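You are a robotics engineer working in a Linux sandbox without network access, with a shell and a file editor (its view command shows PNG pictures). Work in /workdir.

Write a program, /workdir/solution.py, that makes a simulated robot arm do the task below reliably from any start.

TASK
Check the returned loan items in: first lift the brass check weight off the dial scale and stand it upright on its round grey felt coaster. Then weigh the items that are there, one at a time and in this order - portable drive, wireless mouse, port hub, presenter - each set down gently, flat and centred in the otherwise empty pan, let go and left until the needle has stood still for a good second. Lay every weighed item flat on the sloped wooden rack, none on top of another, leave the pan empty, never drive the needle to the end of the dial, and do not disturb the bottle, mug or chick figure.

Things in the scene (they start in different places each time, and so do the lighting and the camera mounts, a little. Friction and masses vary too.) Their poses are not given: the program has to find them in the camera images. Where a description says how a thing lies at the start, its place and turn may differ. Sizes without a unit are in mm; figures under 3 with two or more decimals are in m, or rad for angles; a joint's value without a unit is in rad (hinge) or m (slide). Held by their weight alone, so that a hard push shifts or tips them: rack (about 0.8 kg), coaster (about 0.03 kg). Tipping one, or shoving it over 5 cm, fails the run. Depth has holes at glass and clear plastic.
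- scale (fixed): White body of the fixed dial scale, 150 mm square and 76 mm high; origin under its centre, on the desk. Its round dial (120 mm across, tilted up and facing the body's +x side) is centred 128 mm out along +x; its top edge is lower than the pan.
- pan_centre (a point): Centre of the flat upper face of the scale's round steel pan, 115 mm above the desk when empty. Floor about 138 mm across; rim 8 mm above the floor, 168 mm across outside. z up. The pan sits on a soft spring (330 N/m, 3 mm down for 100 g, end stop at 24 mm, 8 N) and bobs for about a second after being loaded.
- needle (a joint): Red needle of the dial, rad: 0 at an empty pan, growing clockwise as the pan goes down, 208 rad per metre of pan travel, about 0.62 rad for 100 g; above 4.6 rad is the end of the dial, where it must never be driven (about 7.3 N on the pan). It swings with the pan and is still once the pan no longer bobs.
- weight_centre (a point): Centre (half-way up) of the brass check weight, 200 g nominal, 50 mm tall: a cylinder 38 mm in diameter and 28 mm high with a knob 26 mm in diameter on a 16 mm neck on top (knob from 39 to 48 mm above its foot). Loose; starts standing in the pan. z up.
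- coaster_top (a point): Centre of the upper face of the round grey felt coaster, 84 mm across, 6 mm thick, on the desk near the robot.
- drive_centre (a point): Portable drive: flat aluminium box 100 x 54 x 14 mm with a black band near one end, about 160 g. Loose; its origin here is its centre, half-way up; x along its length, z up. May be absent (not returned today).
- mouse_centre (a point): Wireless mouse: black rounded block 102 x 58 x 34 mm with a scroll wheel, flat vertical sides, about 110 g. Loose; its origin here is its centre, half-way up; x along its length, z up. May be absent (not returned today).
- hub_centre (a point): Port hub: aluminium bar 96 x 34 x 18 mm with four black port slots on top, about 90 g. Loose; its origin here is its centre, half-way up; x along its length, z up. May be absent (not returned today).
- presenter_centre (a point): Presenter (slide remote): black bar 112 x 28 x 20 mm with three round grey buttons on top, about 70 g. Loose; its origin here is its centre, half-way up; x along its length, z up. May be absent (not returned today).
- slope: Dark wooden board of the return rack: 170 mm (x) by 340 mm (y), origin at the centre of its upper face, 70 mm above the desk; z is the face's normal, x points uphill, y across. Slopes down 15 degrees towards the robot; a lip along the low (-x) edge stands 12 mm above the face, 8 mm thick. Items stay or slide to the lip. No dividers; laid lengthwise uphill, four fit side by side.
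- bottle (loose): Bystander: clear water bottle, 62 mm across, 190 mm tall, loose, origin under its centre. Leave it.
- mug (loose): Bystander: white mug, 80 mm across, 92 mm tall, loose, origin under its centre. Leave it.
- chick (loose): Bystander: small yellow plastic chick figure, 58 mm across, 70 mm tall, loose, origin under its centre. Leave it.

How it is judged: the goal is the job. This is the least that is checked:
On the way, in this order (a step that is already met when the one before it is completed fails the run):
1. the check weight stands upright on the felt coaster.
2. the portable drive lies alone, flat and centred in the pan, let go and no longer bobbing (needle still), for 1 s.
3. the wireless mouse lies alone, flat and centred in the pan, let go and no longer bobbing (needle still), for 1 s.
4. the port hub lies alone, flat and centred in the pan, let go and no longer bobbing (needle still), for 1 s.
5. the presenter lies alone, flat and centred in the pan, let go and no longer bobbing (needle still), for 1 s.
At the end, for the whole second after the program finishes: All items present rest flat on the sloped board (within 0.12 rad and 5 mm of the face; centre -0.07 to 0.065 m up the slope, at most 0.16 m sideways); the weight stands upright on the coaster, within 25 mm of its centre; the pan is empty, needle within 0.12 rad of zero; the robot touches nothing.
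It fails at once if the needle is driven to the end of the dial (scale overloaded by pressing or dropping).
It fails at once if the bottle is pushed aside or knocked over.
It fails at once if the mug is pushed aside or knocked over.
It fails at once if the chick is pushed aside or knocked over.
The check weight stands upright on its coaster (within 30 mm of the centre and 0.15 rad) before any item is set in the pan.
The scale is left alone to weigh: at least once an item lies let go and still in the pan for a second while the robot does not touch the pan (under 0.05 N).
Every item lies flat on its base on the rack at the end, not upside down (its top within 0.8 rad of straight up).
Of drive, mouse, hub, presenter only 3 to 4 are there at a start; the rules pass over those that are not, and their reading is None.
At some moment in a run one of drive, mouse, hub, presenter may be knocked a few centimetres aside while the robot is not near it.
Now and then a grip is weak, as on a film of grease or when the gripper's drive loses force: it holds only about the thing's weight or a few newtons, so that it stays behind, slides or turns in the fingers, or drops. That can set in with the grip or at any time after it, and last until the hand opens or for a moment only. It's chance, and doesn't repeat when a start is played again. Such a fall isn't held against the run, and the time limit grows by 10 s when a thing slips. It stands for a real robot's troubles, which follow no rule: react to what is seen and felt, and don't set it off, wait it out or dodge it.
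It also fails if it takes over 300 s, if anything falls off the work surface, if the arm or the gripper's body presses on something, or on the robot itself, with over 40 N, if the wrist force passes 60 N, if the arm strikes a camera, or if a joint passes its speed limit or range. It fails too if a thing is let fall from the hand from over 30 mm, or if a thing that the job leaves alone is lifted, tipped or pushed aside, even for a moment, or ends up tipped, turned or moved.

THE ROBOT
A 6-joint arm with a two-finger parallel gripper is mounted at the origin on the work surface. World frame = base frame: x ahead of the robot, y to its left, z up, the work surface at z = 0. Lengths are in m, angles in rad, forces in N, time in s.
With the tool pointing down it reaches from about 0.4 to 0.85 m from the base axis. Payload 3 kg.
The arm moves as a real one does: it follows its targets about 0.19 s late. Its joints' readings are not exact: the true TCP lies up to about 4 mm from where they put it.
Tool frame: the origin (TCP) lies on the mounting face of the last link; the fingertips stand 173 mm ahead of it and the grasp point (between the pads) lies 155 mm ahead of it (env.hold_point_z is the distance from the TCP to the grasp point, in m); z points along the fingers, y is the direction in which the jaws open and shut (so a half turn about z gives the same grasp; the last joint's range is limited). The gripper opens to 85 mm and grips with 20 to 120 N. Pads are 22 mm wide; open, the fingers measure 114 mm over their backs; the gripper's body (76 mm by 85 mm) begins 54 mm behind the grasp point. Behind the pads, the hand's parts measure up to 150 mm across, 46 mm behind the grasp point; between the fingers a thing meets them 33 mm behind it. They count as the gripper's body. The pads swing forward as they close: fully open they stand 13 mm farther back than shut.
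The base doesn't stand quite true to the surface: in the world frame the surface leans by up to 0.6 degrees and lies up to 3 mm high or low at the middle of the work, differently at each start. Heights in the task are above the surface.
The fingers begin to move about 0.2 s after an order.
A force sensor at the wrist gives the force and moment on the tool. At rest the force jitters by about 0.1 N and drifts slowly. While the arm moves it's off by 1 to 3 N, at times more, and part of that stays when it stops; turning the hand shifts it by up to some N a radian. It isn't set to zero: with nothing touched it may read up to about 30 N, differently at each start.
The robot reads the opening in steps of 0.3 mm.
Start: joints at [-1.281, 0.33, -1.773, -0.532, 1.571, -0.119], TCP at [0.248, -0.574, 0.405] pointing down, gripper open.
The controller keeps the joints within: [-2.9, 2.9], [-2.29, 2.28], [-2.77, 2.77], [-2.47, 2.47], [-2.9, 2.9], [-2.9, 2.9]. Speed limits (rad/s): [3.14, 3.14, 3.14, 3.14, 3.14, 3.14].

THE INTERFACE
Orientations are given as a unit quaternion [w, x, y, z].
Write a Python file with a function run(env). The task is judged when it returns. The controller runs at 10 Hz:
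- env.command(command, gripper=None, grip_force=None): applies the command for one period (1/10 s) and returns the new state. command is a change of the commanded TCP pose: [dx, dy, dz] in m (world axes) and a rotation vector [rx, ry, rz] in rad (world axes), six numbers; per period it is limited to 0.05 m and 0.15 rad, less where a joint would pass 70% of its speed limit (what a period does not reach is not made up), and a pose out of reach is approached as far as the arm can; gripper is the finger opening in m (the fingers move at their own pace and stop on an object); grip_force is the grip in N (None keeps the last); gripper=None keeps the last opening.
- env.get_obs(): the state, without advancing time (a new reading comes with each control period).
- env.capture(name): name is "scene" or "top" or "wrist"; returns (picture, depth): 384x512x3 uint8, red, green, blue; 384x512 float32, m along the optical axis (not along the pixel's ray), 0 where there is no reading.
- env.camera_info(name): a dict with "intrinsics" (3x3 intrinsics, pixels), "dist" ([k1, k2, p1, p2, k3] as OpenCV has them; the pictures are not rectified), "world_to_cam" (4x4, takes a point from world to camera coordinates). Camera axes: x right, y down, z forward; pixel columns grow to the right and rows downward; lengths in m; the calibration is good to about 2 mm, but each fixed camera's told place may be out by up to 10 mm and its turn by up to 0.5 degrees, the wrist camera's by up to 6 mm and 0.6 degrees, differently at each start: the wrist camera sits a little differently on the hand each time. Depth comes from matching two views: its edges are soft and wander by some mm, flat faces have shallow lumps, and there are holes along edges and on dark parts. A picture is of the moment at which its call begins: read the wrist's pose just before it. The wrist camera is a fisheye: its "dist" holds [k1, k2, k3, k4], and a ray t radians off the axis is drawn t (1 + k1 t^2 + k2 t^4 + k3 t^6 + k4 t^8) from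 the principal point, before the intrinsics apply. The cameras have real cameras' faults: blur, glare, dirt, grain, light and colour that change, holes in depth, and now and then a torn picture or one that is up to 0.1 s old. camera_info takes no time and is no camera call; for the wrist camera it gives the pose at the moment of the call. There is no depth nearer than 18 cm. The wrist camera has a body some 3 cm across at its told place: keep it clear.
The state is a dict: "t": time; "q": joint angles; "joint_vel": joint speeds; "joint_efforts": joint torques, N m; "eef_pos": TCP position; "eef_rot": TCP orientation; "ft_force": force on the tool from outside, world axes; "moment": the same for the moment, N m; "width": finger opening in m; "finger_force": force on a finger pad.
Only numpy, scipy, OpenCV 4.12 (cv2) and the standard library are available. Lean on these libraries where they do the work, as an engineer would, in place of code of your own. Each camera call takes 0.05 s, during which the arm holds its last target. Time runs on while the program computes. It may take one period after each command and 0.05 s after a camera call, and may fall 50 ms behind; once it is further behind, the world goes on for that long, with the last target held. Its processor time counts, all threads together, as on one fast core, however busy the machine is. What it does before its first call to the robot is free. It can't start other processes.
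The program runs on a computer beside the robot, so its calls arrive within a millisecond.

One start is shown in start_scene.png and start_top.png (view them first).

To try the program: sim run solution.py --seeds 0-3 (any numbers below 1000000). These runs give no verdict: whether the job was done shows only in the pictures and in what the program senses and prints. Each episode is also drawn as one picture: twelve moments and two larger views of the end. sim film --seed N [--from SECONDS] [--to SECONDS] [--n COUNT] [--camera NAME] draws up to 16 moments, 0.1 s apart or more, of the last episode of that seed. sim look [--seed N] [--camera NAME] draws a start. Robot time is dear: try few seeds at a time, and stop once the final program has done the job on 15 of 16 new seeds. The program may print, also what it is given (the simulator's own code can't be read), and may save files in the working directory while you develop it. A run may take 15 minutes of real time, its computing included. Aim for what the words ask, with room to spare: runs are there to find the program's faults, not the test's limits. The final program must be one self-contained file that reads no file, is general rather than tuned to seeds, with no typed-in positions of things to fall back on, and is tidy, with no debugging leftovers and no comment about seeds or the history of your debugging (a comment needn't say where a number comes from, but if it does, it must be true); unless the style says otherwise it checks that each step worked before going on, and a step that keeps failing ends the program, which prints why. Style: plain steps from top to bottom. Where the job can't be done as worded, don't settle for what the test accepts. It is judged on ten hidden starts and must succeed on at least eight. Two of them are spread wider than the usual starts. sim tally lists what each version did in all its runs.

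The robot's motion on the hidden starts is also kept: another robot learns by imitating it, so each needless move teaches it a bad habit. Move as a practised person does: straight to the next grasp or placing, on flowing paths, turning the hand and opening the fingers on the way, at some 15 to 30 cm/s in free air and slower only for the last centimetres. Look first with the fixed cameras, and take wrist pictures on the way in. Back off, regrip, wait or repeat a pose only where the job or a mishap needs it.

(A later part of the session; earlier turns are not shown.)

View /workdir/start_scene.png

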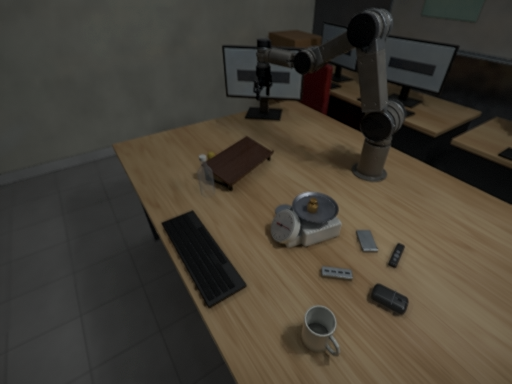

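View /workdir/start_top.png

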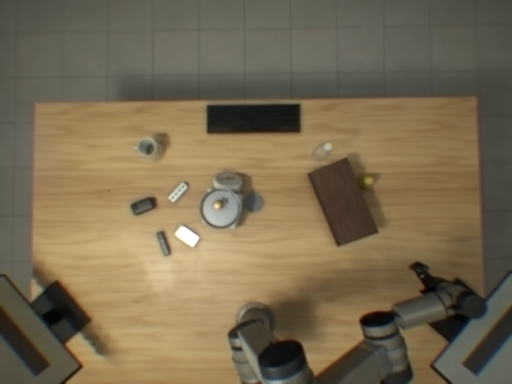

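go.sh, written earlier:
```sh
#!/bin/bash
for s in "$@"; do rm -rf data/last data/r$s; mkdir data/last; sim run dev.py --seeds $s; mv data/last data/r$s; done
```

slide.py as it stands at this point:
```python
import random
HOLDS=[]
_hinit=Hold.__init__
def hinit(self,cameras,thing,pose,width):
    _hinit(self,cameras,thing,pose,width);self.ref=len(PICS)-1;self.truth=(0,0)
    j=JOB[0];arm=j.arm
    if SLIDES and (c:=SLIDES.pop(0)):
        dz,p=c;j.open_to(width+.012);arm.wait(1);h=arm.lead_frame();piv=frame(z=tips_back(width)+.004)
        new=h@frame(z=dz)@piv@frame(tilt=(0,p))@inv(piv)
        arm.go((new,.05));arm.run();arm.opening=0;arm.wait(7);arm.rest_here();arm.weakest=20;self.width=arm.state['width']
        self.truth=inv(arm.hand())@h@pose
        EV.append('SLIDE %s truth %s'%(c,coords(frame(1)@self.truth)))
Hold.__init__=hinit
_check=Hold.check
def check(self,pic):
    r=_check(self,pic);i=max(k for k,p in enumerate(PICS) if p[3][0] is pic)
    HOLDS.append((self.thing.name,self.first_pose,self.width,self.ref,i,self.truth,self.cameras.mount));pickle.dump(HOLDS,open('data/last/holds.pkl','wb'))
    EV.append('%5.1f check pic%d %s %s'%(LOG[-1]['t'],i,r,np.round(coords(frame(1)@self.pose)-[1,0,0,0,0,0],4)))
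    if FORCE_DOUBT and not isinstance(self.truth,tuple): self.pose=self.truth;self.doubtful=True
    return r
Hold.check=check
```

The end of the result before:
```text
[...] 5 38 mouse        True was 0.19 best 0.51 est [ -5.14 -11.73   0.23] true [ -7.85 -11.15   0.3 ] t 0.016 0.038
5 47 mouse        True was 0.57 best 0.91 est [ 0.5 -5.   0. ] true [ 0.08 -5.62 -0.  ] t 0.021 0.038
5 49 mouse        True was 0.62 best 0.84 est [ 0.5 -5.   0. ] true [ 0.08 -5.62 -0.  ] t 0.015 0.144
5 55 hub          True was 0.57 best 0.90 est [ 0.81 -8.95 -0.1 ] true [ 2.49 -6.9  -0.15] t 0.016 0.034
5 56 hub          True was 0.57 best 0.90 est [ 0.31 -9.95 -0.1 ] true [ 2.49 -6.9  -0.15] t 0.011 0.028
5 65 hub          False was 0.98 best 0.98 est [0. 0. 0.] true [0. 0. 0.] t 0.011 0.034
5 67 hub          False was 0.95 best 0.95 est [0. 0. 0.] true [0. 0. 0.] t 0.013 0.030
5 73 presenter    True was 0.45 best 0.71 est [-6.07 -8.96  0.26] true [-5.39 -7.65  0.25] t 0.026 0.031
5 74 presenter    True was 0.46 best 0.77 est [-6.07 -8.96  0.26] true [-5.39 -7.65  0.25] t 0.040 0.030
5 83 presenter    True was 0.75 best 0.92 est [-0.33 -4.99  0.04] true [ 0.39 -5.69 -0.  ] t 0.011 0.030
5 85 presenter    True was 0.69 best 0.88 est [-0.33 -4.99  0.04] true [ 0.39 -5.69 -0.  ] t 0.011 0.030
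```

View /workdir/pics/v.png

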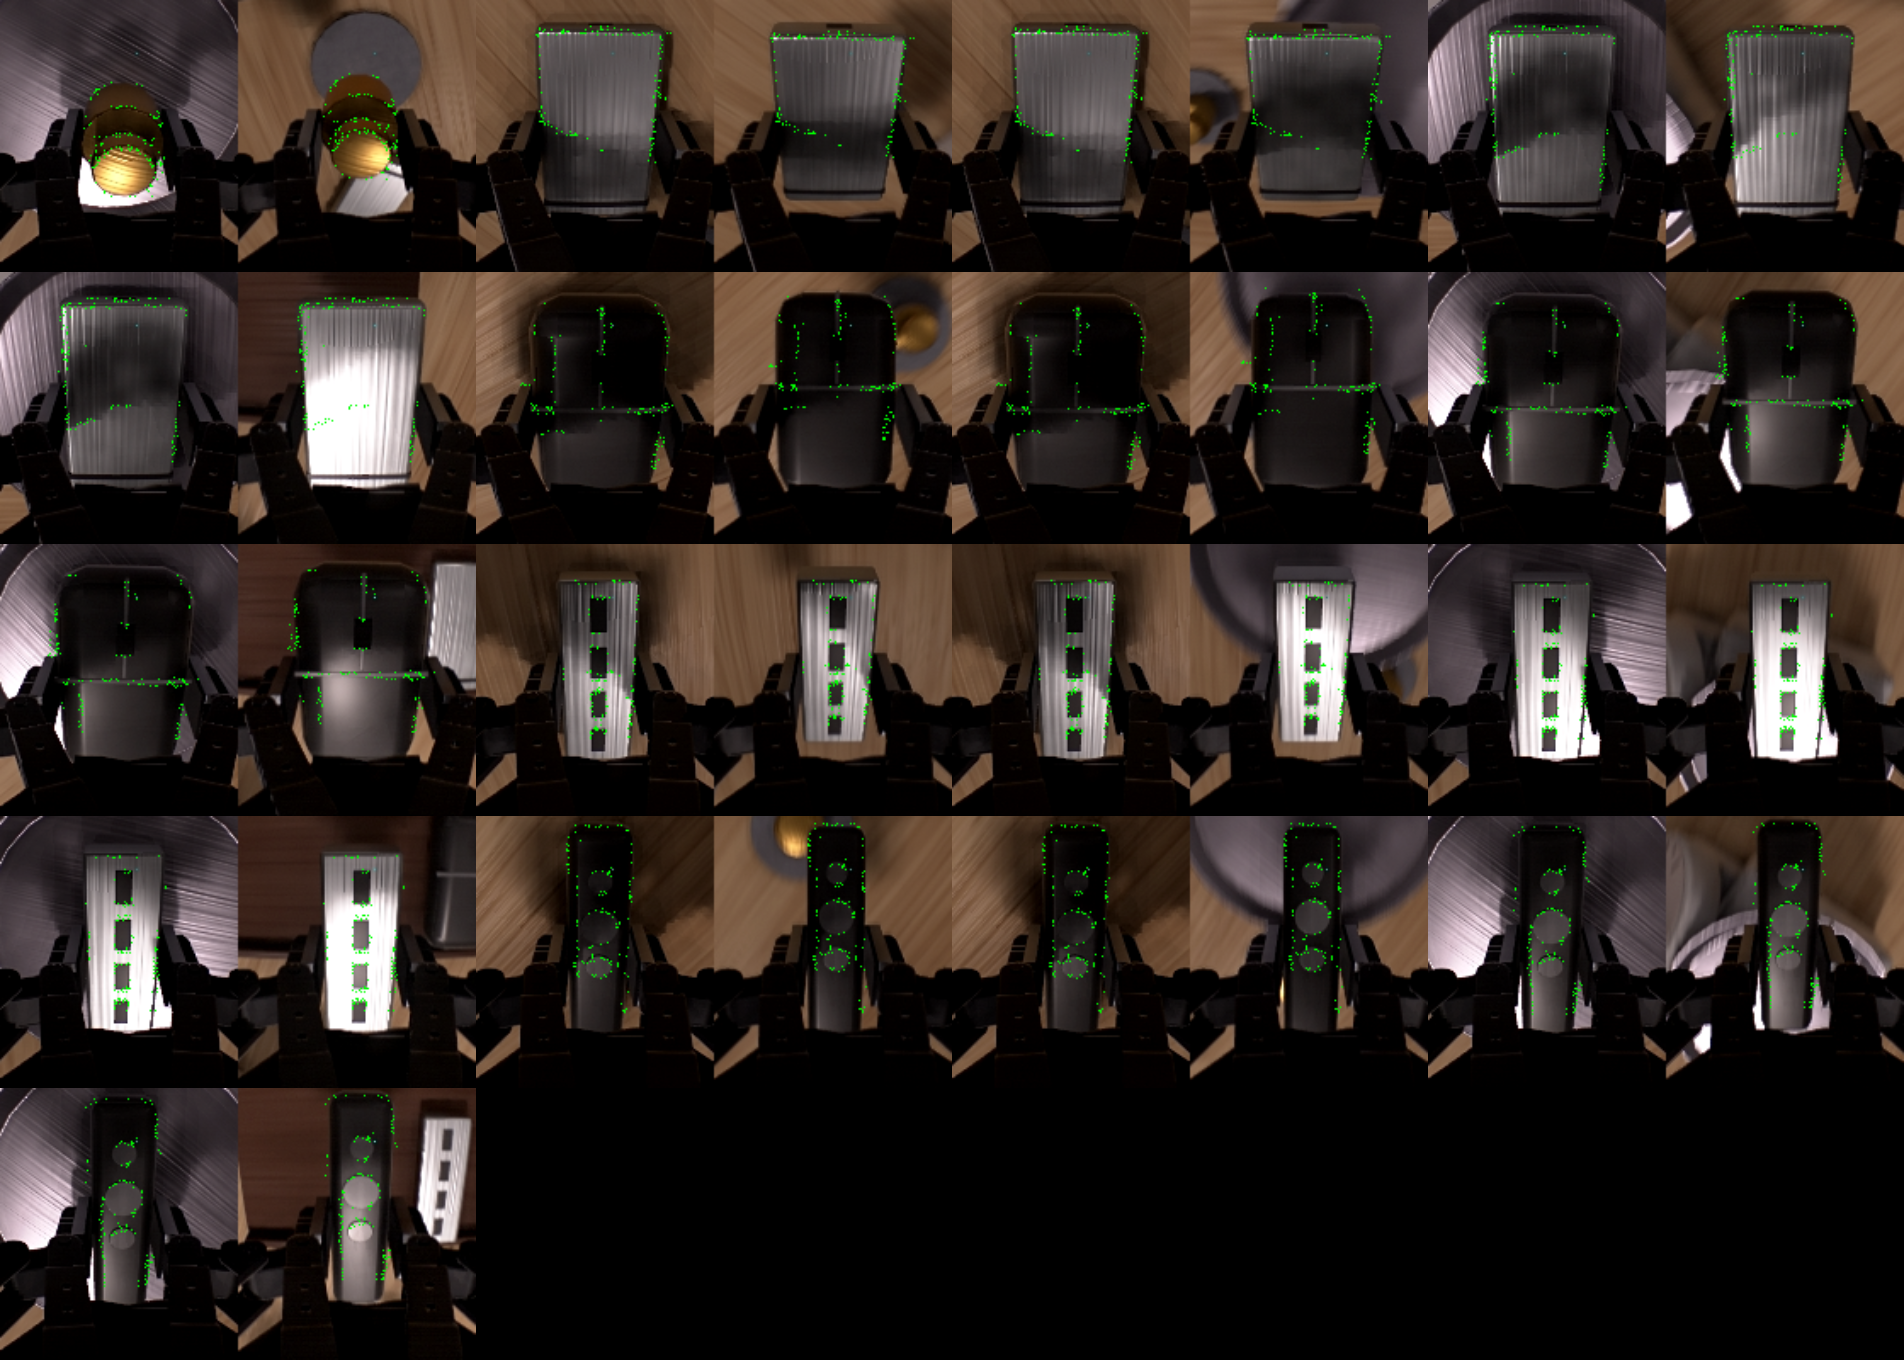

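```bash
cd /workdir; cat > drop.py <<'E'
_h2=Hold.__init__
ST={'n':None}
def h2(self,*a):
    _h2(self,*a);ST['n']=DROPS.pop(0) if DROPS else None;ST['w']=self.width
Hold.__init__=h2
def setup(w):
    def hook(g,f):
        if ST['n'] is not None:
            ST['n']-=1
            if -2<=ST['n']<0: return ST['w']+.004,f
            if ST['n']<-2: ST['n']=None
        return g,f
    w.hook=hook
E
sed -i "s/^    EV.append('%5.1f check pic%d %s %s'%(LOG\[-1\]\['t'\],i,r,/    EV.append('%5.1f check pic%d %s %s %s'%(LOG[-1]['t'],i,r,np.round(self.debug[:2],2),/" slide.py
mk(){ echo "$1" > x.py; cat slide.py drop.py >> x.py; python3 mkdev.py x.py; }
mk "SLIDES=[];FORCE_DOUBT=False;DROPS=[0,None, 0,None,12,None, 8,None,18,None, 14,None,7,None, 11,None,21]"; ./go.sh 6; grep -v -e 'find 170' -e 'find 178' data/r6/ev.txt
```

```text
seed 6: ran (107.16 s, 4.71 s of it while the program computed)
  peaks (forces smoothed over 0.04 s; joint_speed as a share of its limit): {'wrist_N': 26.71, 'joint_speed': 0.48}
  printed:
      0.0 s  found: drive, mouse, hub, presenter
      8.2 s  the grip on the check weight has given
     12.2 s  the check weight is on the coaster
     21.1 s  the drive is weighed
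     23.9 s  the drive has slipped out of the fingers
     30.9 s  the drive is on the rack
     38.1 s  the mouse has slipped out of the fingers
     38.4 s  found the mouse on the desk
     47.1 s  the mouse is weighed
     50.7 s  the mouse has slipped out of the fingers
     50.9 s  found the mouse on the desk
     57.9 s  the mouse is on the rack
     64.7 s  the hub has slipped in the fingers
     65.5 s  the hub has slipped out of the fingers
     65.7 s  found the hub on the pan
     72.7 s  the hub is weighed
     76.4 s  the grip on the hub has given
     76.6 s  the hub has slipped out of the fingers
     76.8 s  found the hub askew
     84.8 s  the hub is on the rack
     91.9 s  the presenter has slipped out of the fingers
     92.1 s  found the presenter on the desk
     94.1 s  found the presenter askew
     95.8 s  found the presenter askew
     97.6 s  found the presenter askew
     99.5 s  found the presenter askew
    101.2 s  found the presenter askew
    103.1 s  found the presenter askew
    105.1 s  found the presenter askew
    stopped: the presenter could not be picked up
seed 6 drawn, picture: /workdir/pics/film_23_6.png
1 run
  0.0 ## found: drive, mouse, hub, presenter
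  0.0 choose Grasp cost 0.35 gap 21.5 [ 0.563 -0.014  0.115 -1.162 -0.     0.   ]
  4.4 pic9 find 168x168 d=[-2.7  8.5  0. ] mis 0.17 seen 0.86 rise -1.3 z 2.7
  4.5 pic10 find 168x168 d=[-3.2  8.3 -0. ] mis 0.17 seen 0.82 rise -1.3 z 2.7
  4.5 pic10 find 26x26 d=[ 2.2 -1.6  0. ] mis 0.09 seen 1.00 rise 1.7 z 111.0
  4.5 choose Grasp cost 0.00 gap 19.3 [ 0.564 -0.008  0.117 -1.162  0.007  0.008]
  6.3 choose Spot cost 0.31 gap 16.0 [ 0.42  -0.075  0.017 -2.209  0.006  0.009]
  8.0 pic12 find 84x84 d=[ 4.3 -5.4 -0. ] mis 0.11 seen 0.86 rise -0.1 z 3.5
  8.1 pic13 find 84x84 d=[ 4.3 -5.4  0. ] mis 0.11 seen 0.74 rise -0.1 z 3.6
  8.2 check pic13 True [0.06 0.52] [ 0.0031  0.     -0.0201  0.     -0.     -0.0286]
  8.2 ## the grip on the check weight has given
  8.2 choose Spot cost 0.00 gap 20.2 [ 0.426 -0.078  0.031 -2.209  0.029 -0.009]
 11.2 pic14 find 100x54 d=[ 0.2 -1.   1. ] mis 0.18 seen 1.00 rise 0.5 z 4.7
 12.2 pic15 find 26x26 d=[-1.   1.3 -0. ] mis 0.10 seen 1.00 rise 1.4 z 9.4
 12.2 ## the check weight is on the coaster
 12.2 choose Grasp cost 1.23 gap 49.1 [0.467 0.201 0.004 0.174 0.009 0.008]
 14.7 pic16 find 100x54 d=[ 2.9 -3.1 -2.9] mis 0.08 seen 0.99 rise -0.1 z 3.7
 14.8 pic17 find 100x54 d=[ 2.9 -3.1 -3.3] mis 0.09 seen 0.92 rise 0.0 z 3.8
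 14.8 choose Grasp cost 0.55 gap 10.7 [0.47  0.198 0.003 0.116 0.006 0.013]
 16.4 choose Spot cost 0.00 gap 1000.0 [ 0.555 -0.001  0.112 -0.51   0.007  0.008]
 17.9 check pic19 False [0.94 0.94] [-0.0002  0.      0.0009  0.     -0.      0.0005]
 17.9 choose Spot cost 0.00 gap 1000.0 [ 0.555 -0.001  0.112 -0.51   0.007  0.008]
 21.1 pic26 find 100x54 d=[ 0.3  0.7 -0.3] mis 0.07 seen 0.99 rise 0.0 z 112.7
 21.1 ## the drive is weighed
 21.1 choose Grasp cost 0.20 gap 18.4 [ 0.555 -0.     0.112 -0.515  0.007  0.008]
 22.8 choose Spot cost 0.19 gap 1000.0 [ 0.392 -0.356  0.065 -1.136 -0.227 -0.105]
 23.9 ## the drive has slipped out of the fingers
 23.9 choose Grasp cost 0.23 gap 18.4 [ 0.555 -0.     0.112 -0.515  0.007  0.008]
 24.8 pic28 find 100x54 d=[-0.9  0.7 -0.2] mis 0.08 seen 0.99 rise -0.1 z 112.7
 24.9 pic29 find 100x54 d=[-0.7  0.6  0.4] mis 0.08 seen 1.00 rise -0.1 z 112.7
 24.9 choose Grasp cost 0.21 gap 18.0 [ 0.555  0.001  0.112 -0.508  0.007  0.008]
 26.4 choose Spot cost 0.19 gap 1000.0 [ 0.391 -0.356  0.065 -1.136 -0.226 -0.105]
 27.8 check pic31 False [0.91 0.91] [ 0.0004  0.      0.0011  0.     -0.     -0.0003]
 28.9 check pic33 False [0.91 0.92] [ 0.0004  0.      0.0011  0.     -0.     -0.0003]
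 28.9 choose Spot cost 0.05 gap 1000.0 [ 0.392 -0.358  0.066 -1.121 -0.227 -0.105]
 30.1 pic34 find 102x58 d=[-0.9  1.3 -0.8] mis 0.12 seen 1.00 rise 0.1 z 6.8
 30.9 pic35 find 100x54 d=[-8.8  0.7 -0.7] mis 0.17 seen 0.96 rise -0.1 z 64.0
 30.9 ## the drive is on the rack
 30.9 choose Grasp cost 0.82 gap 1000.0 [0.274 0.323 0.012 0.142 0.006 0.006]
 34.0 pic36 find 102x58 d=[ 3.1 -3.5  3.1] mis 0.08 seen 0.99 rise -0.4 z 5.1
 34.1 pic37 find 102x58 d=[ 3.1 -3.7  2.9] mis 0.08 seen 1.00 rise -0.4 z 5.2
 34.1 choose Grasp cost 0.55 gap 18.1 [0.278 0.319 0.01  0.194 0.004 0.013]
 35.8 choose Spot cost 0.00 gap 1000.0 [ 0.554 -0.001  0.12  -0.464  0.007  0.008]
 37.1 check pic39 False [0.92 0.92] [ 0.0002  0.     -0.0053  0.     -0.      0.0001]
 38.1 ## the mouse has slipped out of the fingers
 38.4 pic44 find 102x58 d=[ -4.2 -17.7   5.2] mis 0.10 seen 0.47 rise -0.3 z 4.6
 38.4 pic47 find 102x58 d=[-4.4 -1.6  2.3] mis 0.12 seen 0.84 rise -0.5 z 4.3
 38.4 pic47 find 102x58 d=[ 28.8 -15.3 -56.8] mis 0.48 seen 0.65 rise -17.6 z 4.6
 38.4 pic47 find 102x58 d=[14.9 36.  40.1] mis 0.40 seen 0.63 rise -9.0 z 4.5
 38.4 ## found the mouse on the desk
 38.4 choose Grasp cost 0.52 gap 14.0 [0.425 0.11  0.009 0.04  0.009 0.01 ]
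 40.0 pic48 find 102x58 d=[ 2.9 -4.1 -0.4] mis 0.08 seen 0.98 rise -0.4 z 3.8
 40.1 pic49 find 102x58 d=[ 2.9 -4.  -0.8] mis 0.08 seen 1.00 rise -0.4 z 3.7
 40.1 choose Grasp cost 0.37 gap 9.5 [0.428 0.106 0.009 0.033 0.007 0.012]
 41.8 choose Spot cost 0.00 gap 1000.0 [ 0.554 -0.001  0.12  -0.544  0.007  0.008]
 43.8 check pic51 False [0.89 0.89] [ 0.0001  0.     -0.0052  0.     -0.     -0.0001]
 43.8 choose Spot cost 0.00 gap 1000.0 [ 0.554 -0.001  0.12  -0.544  0.007  0.008]
 47.1 pic58 find 102x58 d=[ 0.5  1.5 -0.1] mis 0.06 seen 0.95 rise -0.3 z 114.8
 47.1 ## the mouse is weighed
 47.1 choose Grasp cost 0.17 gap 20.6 [ 0.556  0.     0.12  -0.546  0.007  0.008]
 48.8 choose Spot cost 1.73 gap 8.3 [ 0.464 -0.323  0.072 -1.121 -0.228 -0.105]
 49.9 check pic60 False [0.89 0.88] [-0.0001  0.     -0.0054  0.     -0.      0.0003]
 50.7 ## the mouse has slipped out of the fingers
 50.9 pic64 find 102x58 d=[ -1.1 -12.5 -56.4] mis 0.08 seen 0.79 rise -1.0 z 2.5
 50.9 pic64 find 102x58 d=[ 0.  0. -0.] mis 1.00 seen 0.00 rise 0.0 z -0.4
 50.9 ## found the mouse on the desk
 50.9 choose Grasp cost 0.23 gap 25.9 [ 0.421 -0.195  0.008 -1.429  0.009  0.009]
 52.1 pic65 find 102x58 d=[-0.6  5.   4.9] mis 0.08 seen 0.99 rise -0.5 z 3.3
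 52.3 pic66 find 102x58 d=[-0.7  4.9  5. ] mis 0.08 seen 0.99 rise -0.5 z 3.4
 52.3 choose Grasp cost 0.33 gap 18.4 [ 0.425 -0.193  0.009 -1.34   0.007  0.006]
 53.9 choose Spot cost 1.63 gap 8.3 [ 0.464 -0.323  0.072 -1.121 -0.227 -0.105]
 55.7 pic69 find 100x54 d=[0.3 4.1 0.3] mis 0.15 seen 0.75 rise -0.1 z 63.7
 55.9 check pic69 False [0.54 0.56] [ 0.0002  0.     -0.0051  0.     -0.     -0.0001]
 55.9 choose Spot cost 1.65 gap 6.8 [ 0.466 -0.322  0.072 -1.131 -0.226 -0.104]
 57.0 pic70 find 96x34 d=[0.5 0.5 1.2] mis 0.20 seen 0.93 rise 1.5 z 3.6
 57.9 pic71 find 102x58 d=[-1.   1.6  0.2] mis 0.07 seen 0.95 rise -0.5 z 65.4
 57.9 ## the mouse is on the rack
 57.9 choose Grasp cost 0.40 gap 17.4 [ 0.629  0.304  0.006 -0.515  0.007  0.009]
 60.8 pic72 find 96x34 d=[ 4.3 -1.2 -1.7] mis 0.10 seen 1.00 rise -0.0 z 2.9
 60.9 pic73 find 96x34 d=[ 4.3 -1.3 -2. ] mis 0.09 seen 1.00 rise 0.2 z 2.9
 60.9 choose Grasp cost 0.26 gap 10.5 [ 0.632  0.301  0.006 -0.544  0.006  0.011]
 62.4 choose Spot cost 0.00 gap 1000.0 [ 0.555 -0.001  0.118 -0.837  0.007  0.008]
 63.3 check pic75 False [0.98 0.98] [-0.0001  0.     -0.003   0.     -0.      0.    ]
 64.2 check pic76 False [0.93 0.93] [-0.0001  0.     -0.003   0.     -0.      0.    ]
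 64.2 choose Spot cost 0.00 gap 1000.0 [ 0.555 -0.001  0.118 -0.837  0.007  0.008]
 64.7 ## the hub has slipped in the fingers
 64.7 choose Spot cost 0.00 gap 1000.0 [ 0.555 -0.001  0.118 -0.984  0.007  0.008]
 65.5 ## the hub has slipped out of the fingers
 65.7 pic84 find 96x34 d=[ 22.5 -20.6 -55.3] mis 0.35 seen 0.57 rise -1.5 z 4.6
 65.7 pic84 find 96x34 d=[ 12.  -19.4 -43.5] mis 0.19 seen 0.79 rise 0.2 z 114.8
 65.7 pic84 find 96x34 d=[-21.2  19.9 -43.5] mis 0.19 seen 0.81 rise 0.2 z 114.8
 65.7 pic84 find 96x34 d=[-15.   37.4  56.9] mis 0.37 seen 0.52 rise -1.5 z 4.7
 65.7 ## found the hub on the pan
 65.7 choose Grasp cost 0.12 gap 26.5 [ 0.552  0.     0.118 -0.869  0.007  0.008]
 67.1 pic85 find 96x34 d=[3.9 1.5 2.8] mis 0.08 seen 0.99 rise 0.1 z 114.4
 67.2 pic86 find 96x34 d=[3.8 1.3 2.5] mis 0.09 seen 1.00 rise 0.3 z 114.4
 67.2 choose Grasp cost 0.24 gap 28.0 [ 0.555 -0.002  0.117 -0.821  0.007  0.008]
 68.7 choose Spot cost 0.00 gap 1000.0 [ 0.555 -0.001  0.118 -0.976  0.007  0.008]
 69.5 check pic88 False [0.99 0.99] [-0.0003  0.     -0.0028  0.     -0.      0.0002]
 69.5 choose Spot cost 0.00 gap 1000.0 [ 0.555 -0.001  0.118 -0.976  0.007  0.008]
 72.7 pic95 find 96x34 d=[ 1.2  0.1 -0.3] mis 0.09 seen 0.95 rise 0.2 z 114.4
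 72.7 ## the hub is weighed
 72.7 choose Grasp cost 0.06 gap 28.0 [ 0.555 -0.002  0.117 -0.982  0.007  0.008]
 74.3 choose Spot cost 3.40 gap 5.4 [ 0.533 -0.289  0.069 -1.131 -0.226 -0.104]
 75.2 check pic97 False [0.97 0.97] [-0.0003  0.     -0.003   0.     -0.     -0.0004]
 76.3 pic99 find 100x54 d=[-1.8  0.8 -1. ] mis 0.23 seen 0.60 rise -0.0 z 63.0
 76.3 pic99 find 102x58 d=[-0.6 -0.4  0.8] mis 0.08 seen 0.99 rise -0.5 z 64.9
 76.4 check pic99 False [0.04 0.21] [-0.0003  0.     -0.003   0.     -0.     -0.0004]
 76.4 ## the grip on the hub has given
 76.4 choose Spot cost 3.39 gap 5.8 [ 0.533 -0.289  0.068 -1.14  -0.227 -0.103]
 76.6 ## the hub has slipped out of the fingers
 76.8 pic100 find 96x34 d=[-15.6  26.7 -49.6] mis 0.10 seen 0.43 rise 2.9 z 59.3
 76.8 pic106 find 96x34 d=[-17.7  14.3 -41.4] mis 0.38 seen 0.74 rise 8.6 z 58.9
 76.8 pic106 find 96x34 d=[ -5.   18.7 -51.1] mis 0.18 seen 0.79 rise 0.5 z 65.2
 76.8 ## found the hub askew
 76.8 choose Grasp cost 1.06 gap 9.3 [ 0.521 -0.267  0.068 -1.111 -0.185  0.127]
 78.2 pic107 find 96x34 d=[ -4.7   4.3 -49.6] mis 0.25 seen 1.00 rise 6.3 z 58.1
 78.2 pic107 find 96x34 d=[ -1.8   2.1 -50. ] mis 0.08 seen 0.99 rise 0.1 z 65.3
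 78.4 pic108 find 96x34 d=[ -5.2   4.3 -49.4] mis 0.23 seen 1.00 rise 6.0 z 58.5
 78.4 pic108 find 96x34 d=[ -2.7   3.2 -49.9] mis 0.09 seen 0.97 rise 0.2 z 65.3
 78.4 choose Grasp cost 1.19 gap 7.6 [ 0.523 -0.267  0.068 -1.068 -0.099 -0.032]
 81.3 choose Spot cost 3.38 gap 5.8 [ 0.533 -0.288  0.067 -1.14  -0.226 -0.103]
 82.7 pic111 find 100x54 d=[ 0.3 -0.5  1.4] mis 0.22 seen 0.72 rise -0.2 z 63.1
 82.7 pic111 find 102x58 d=[ 0.1  0.2 -0. ] mis 0.08 seen 0.99 rise -0.4 z 65.0
 82.8 check pic111 False [0.92 0.92] [ 0.0008  0.     -0.0021  0.     -0.     -0.0009]
 82.8 choose Spot cost 3.36 gap 5.7 [ 0.533 -0.288  0.067 -1.14  -0.227 -0.103]
 84.0 pic112 find 112x28 d=[ 0.6  0.2 -1.3] mis 0.13 seen 0.95 rise 0.4 z 6.9
 84.8 pic113 find 96x34 d=[-7.6  0.9  0.2] mis 0.12 seen 0.88 rise 0.2 z 62.6
 84.8 ## the hub is on the rack
 84.8 choose Grasp cost 0.01 gap 1000.0 [ 0.48   0.515  0.01  -1.155  0.005  0.008]
 88.2 pic114 find 112x28 d=[4.1 3.  1.9] mis 0.07 seen 0.98 rise 0.1 z 4.3
 88.3 pic115 find 112x28 d=[3.7 3.  1.8] mis 0.07 seen 0.97 rise 0.3 z 4.3
 88.3 choose Grasp cost 0.10 gap 12.0 [ 0.484  0.513  0.008 -1.123  0.003  0.011]
 89.9 choose Spot cost 0.00 gap 1000.0 [ 5.550e-01 -1.000e-03  1.200e-01 -1.132e+00  6.000e-03  8.000e-03]
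 91.9 ## the presenter has slipped out of the fingers
 92.1 pic121 find 112x28 d=[  8.8 -16.5 -51.3] mis 0.11 seen 0.62 rise 5.9 z 6.4
 92.1 ## found the presenter on the desk
 92.1 choose Grasp cost 0.01 gap 1000.0 [ 0.464  0.373  0.01  -1.121  0.005  0.011]
 93.4 pic122 find 112x28 d=[4.8 1.3 0.6] mis 0.22 seen 0.95 rise 7.6 z 4.1
 93.6 pic123 find 112x28 d=[ 4.2  1.3 -0. ] mis 0.22 seen 0.95 rise 7.6 z 4.2
 94.1 pic124 find 112x28 d=[ -0.1   3.3 -51.2] mis 0.16 seen 0.88 rise 7.5 z 4.2
 94.1 pic124 find 112x28 d=[  1.6  -0.  -51. ] mis 0.23 seen 0.87 rise 0.2 z 11.4
 94.1 ## found the presenter askew
 94.1 choose Grasp cost 0.01 gap 1000.0 [ 0.468  0.37   0.015 -1.107  0.006  0.004]
 95.0 pic125 find 112x28 d=[ -2.3   8.  -51.5] mis 0.18 seen 0.90 rise 7.7 z 4.1
 95.0 pic125 find 112x28 d=[ -1.8   7.  -51.4] mis 0.24 seen 0.94 rise 0.2 z 11.5
 95.2 pic126 find 112x28 d=[ -2.8   7.6 -51.6] mis 0.20 seen 0.92 rise 7.5 z 4.1
 95.2 pic126 find 112x28 d=[ -2.5   7.6 -51.3] mis 0.25 seen 0.93 rise 0.2 z 11.5
 95.8 pic127 find 112x28 d=[ -2.6   7.9 -51. ] mis 0.15 seen 0.83 rise 7.4 z 4.2
 95.8 pic127 find 112x28 d=[ -1.6   6.7 -50.9] mis 0.19 seen 0.85 rise 0.2 z 11.5
 95.8 ## found the presenter askew
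 95.8 choose Grasp cost 0.01 gap 1000.0 [ 0.468  0.37   0.015 -1.105  0.007  0.009]
 96.8 pic128 find 112x28 d=[ -3.9   8.6 -51.1] mis 0.21 seen 0.98 rise 7.6 z 4.1
 96.8 pic128 find 112x28 d=[ -3.6   7.9 -50.9] mis 0.26 seen 0.98 rise 0.3 z 11.5
 97.0 pic129 find 112x28 d=[ -2.3   6.7 -51.3] mis 0.18 seen 0.92 rise 7.5 z 4.2
 97.0 pic129 find 112x28 d=[ -1.6   6.  -51. ] mis 0.24 seen 0.90 rise 0.2 z 11.4
 97.6 pic130 find 112x28 d=[ -2.6   7.9 -51.1] mis 0.15 seen 0.87 rise 7.5 z 4.3
 97.6 pic130 find 112x28 d=[ -1.    5.2 -50.8] mis 0.20 seen 0.86 rise 0.1 z 11.7
 97.6 ## found the presenter askew
 97.6 choose Grasp cost 0.01 gap 1000.0 [ 4.690e-01  3.700e-01  1.500e-02 -1.101e+00  1.200e-02 -1.000e-03]
 98.6 pic131 find 112x28 d=[ -2.3   5.8 -51.1] mis 0.20 seen 0.96 rise 7.8 z 4.1
 98.6 pic131 find 112x28 d=[  0.2   1.6 -50.8] mis 0.27 seen 0.93 rise 0.1 z 11.7
 98.8 pic132 find 112x28 d=[ -1.9   5.8 -51.1] mis 0.19 seen 0.93 rise 7.7 z 4.2
 98.8 pic132 find 112x28 d=[ -1.4   5.  -50.9] mis 0.24 seen 0.89 rise 0.1 z 11.7
 99.5 pic133 find 112x28 d=[ -2.    6.9 -51.1] mis 0.16 seen 0.87 rise 7.3 z 4.2
 99.5 pic133 find 112x28 d=[ -0.9   5.2 -50.8] mis 0.21 seen 0.85 rise 0.1 z 11.5
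 99.5 ## found the presenter askew
 99.5 choose Grasp cost 0.01 gap 1000.0 [ 0.468  0.37   0.015 -1.101  0.005  0.018]
100.4 pic134 find 112x28 d=[ -0.8   2.1 -51.5] mis 0.23 seen 0.98 rise 7.5 z 4.2
100.4 pic134 find 112x28 d=[ -0.2   1.2 -51.3] mis 0.28 seen 0.95 rise 0.1 z 11.5
100.6 pic135 find 112x28 d=[ -2.2   5.7 -51.5] mis 0.19 seen 0.91 rise 7.4 z 4.2
100.6 pic135 find 112x28 d=[ -1.6   5.2 -51.3] mis 0.24 seen 0.93 rise 0.1 z 11.5
101.2 pic136 find 112x28 d=[ -4.4  12.4 -51.1] mis 0.16 seen 0.85 rise 7.5 z 4.3
101.2 pic136 find 112x28 d=[ -2.6   8.9 -50.7] mis 0.20 seen 0.85 rise 0.2 z 11.6
101.2 ## found the presenter askew
101.2 choose Grasp cost 0.01 gap 1000.0 [ 0.468  0.37   0.015 -1.098  0.027 -0.016]
102.2 pic137 find 112x28 d=[ -0.2   3.5 -51.5] mis 0.21 seen 0.93 rise 7.6 z 4.1
102.2 pic137 find 112x28 d=[  0.3   2.6 -51.3] mis 0.26 seen 0.95 rise 0.1 z 11.5
102.5 pic138 find 112x28 d=[ -4.5  12.7 -51.4] mis 0.19 seen 0.92 rise 7.7 z 4.1
102.5 pic138 find 112x28 d=[ -4.   11.3 -51.1] mis 0.24 seen 0.94 rise 0.2 z 11.6
103.1 pic139 find 112x28 d=[ -1.3   5.8 -51. ] mis 0.15 seen 0.86 rise 7.5 z 4.3
103.1 pic139 find 112x28 d=[ -4.7  10.2 -49.9] mis 0.21 seen 0.84 rise 0.1 z 11.8
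103.1 ## found the presenter askew
103.1 choose Grasp cost 0.03 gap 1000.0 [ 0.464  0.377  0.015 -1.067  0.027 -0.031]
104.2 pic140 find 112x28 d=[ -0.4   4.  -51.4] mis 0.21 seen 0.96 rise 7.6 z 4.1
104.2 pic140 find 112x28 d=[ -0.    2.6 -51.3] mis 0.26 seen 0.93 rise 0.2 z 11.6
104.4 pic141 find 112x28 d=[ -2.2   7.8 -51.5] mis 0.19 seen 0.97 rise 7.6 z 4.1
104.4 pic141 find 112x28 d=[ -1.8   6.5 -51.3] mis 0.25 seen 0.96 rise 0.4 z 11.4
105.1 pic142 find 112x28 d=[ -0.3   4.4 -51.1] mis 0.14 seen 0.86 rise 7.5 z 4.2
105.1 pic142 find 112x28 d=[  1.5   0.5 -50.9] mis 0.22 seen 0.88 rise 0.2 z 11.5
105.1 ## found the presenter askew
```

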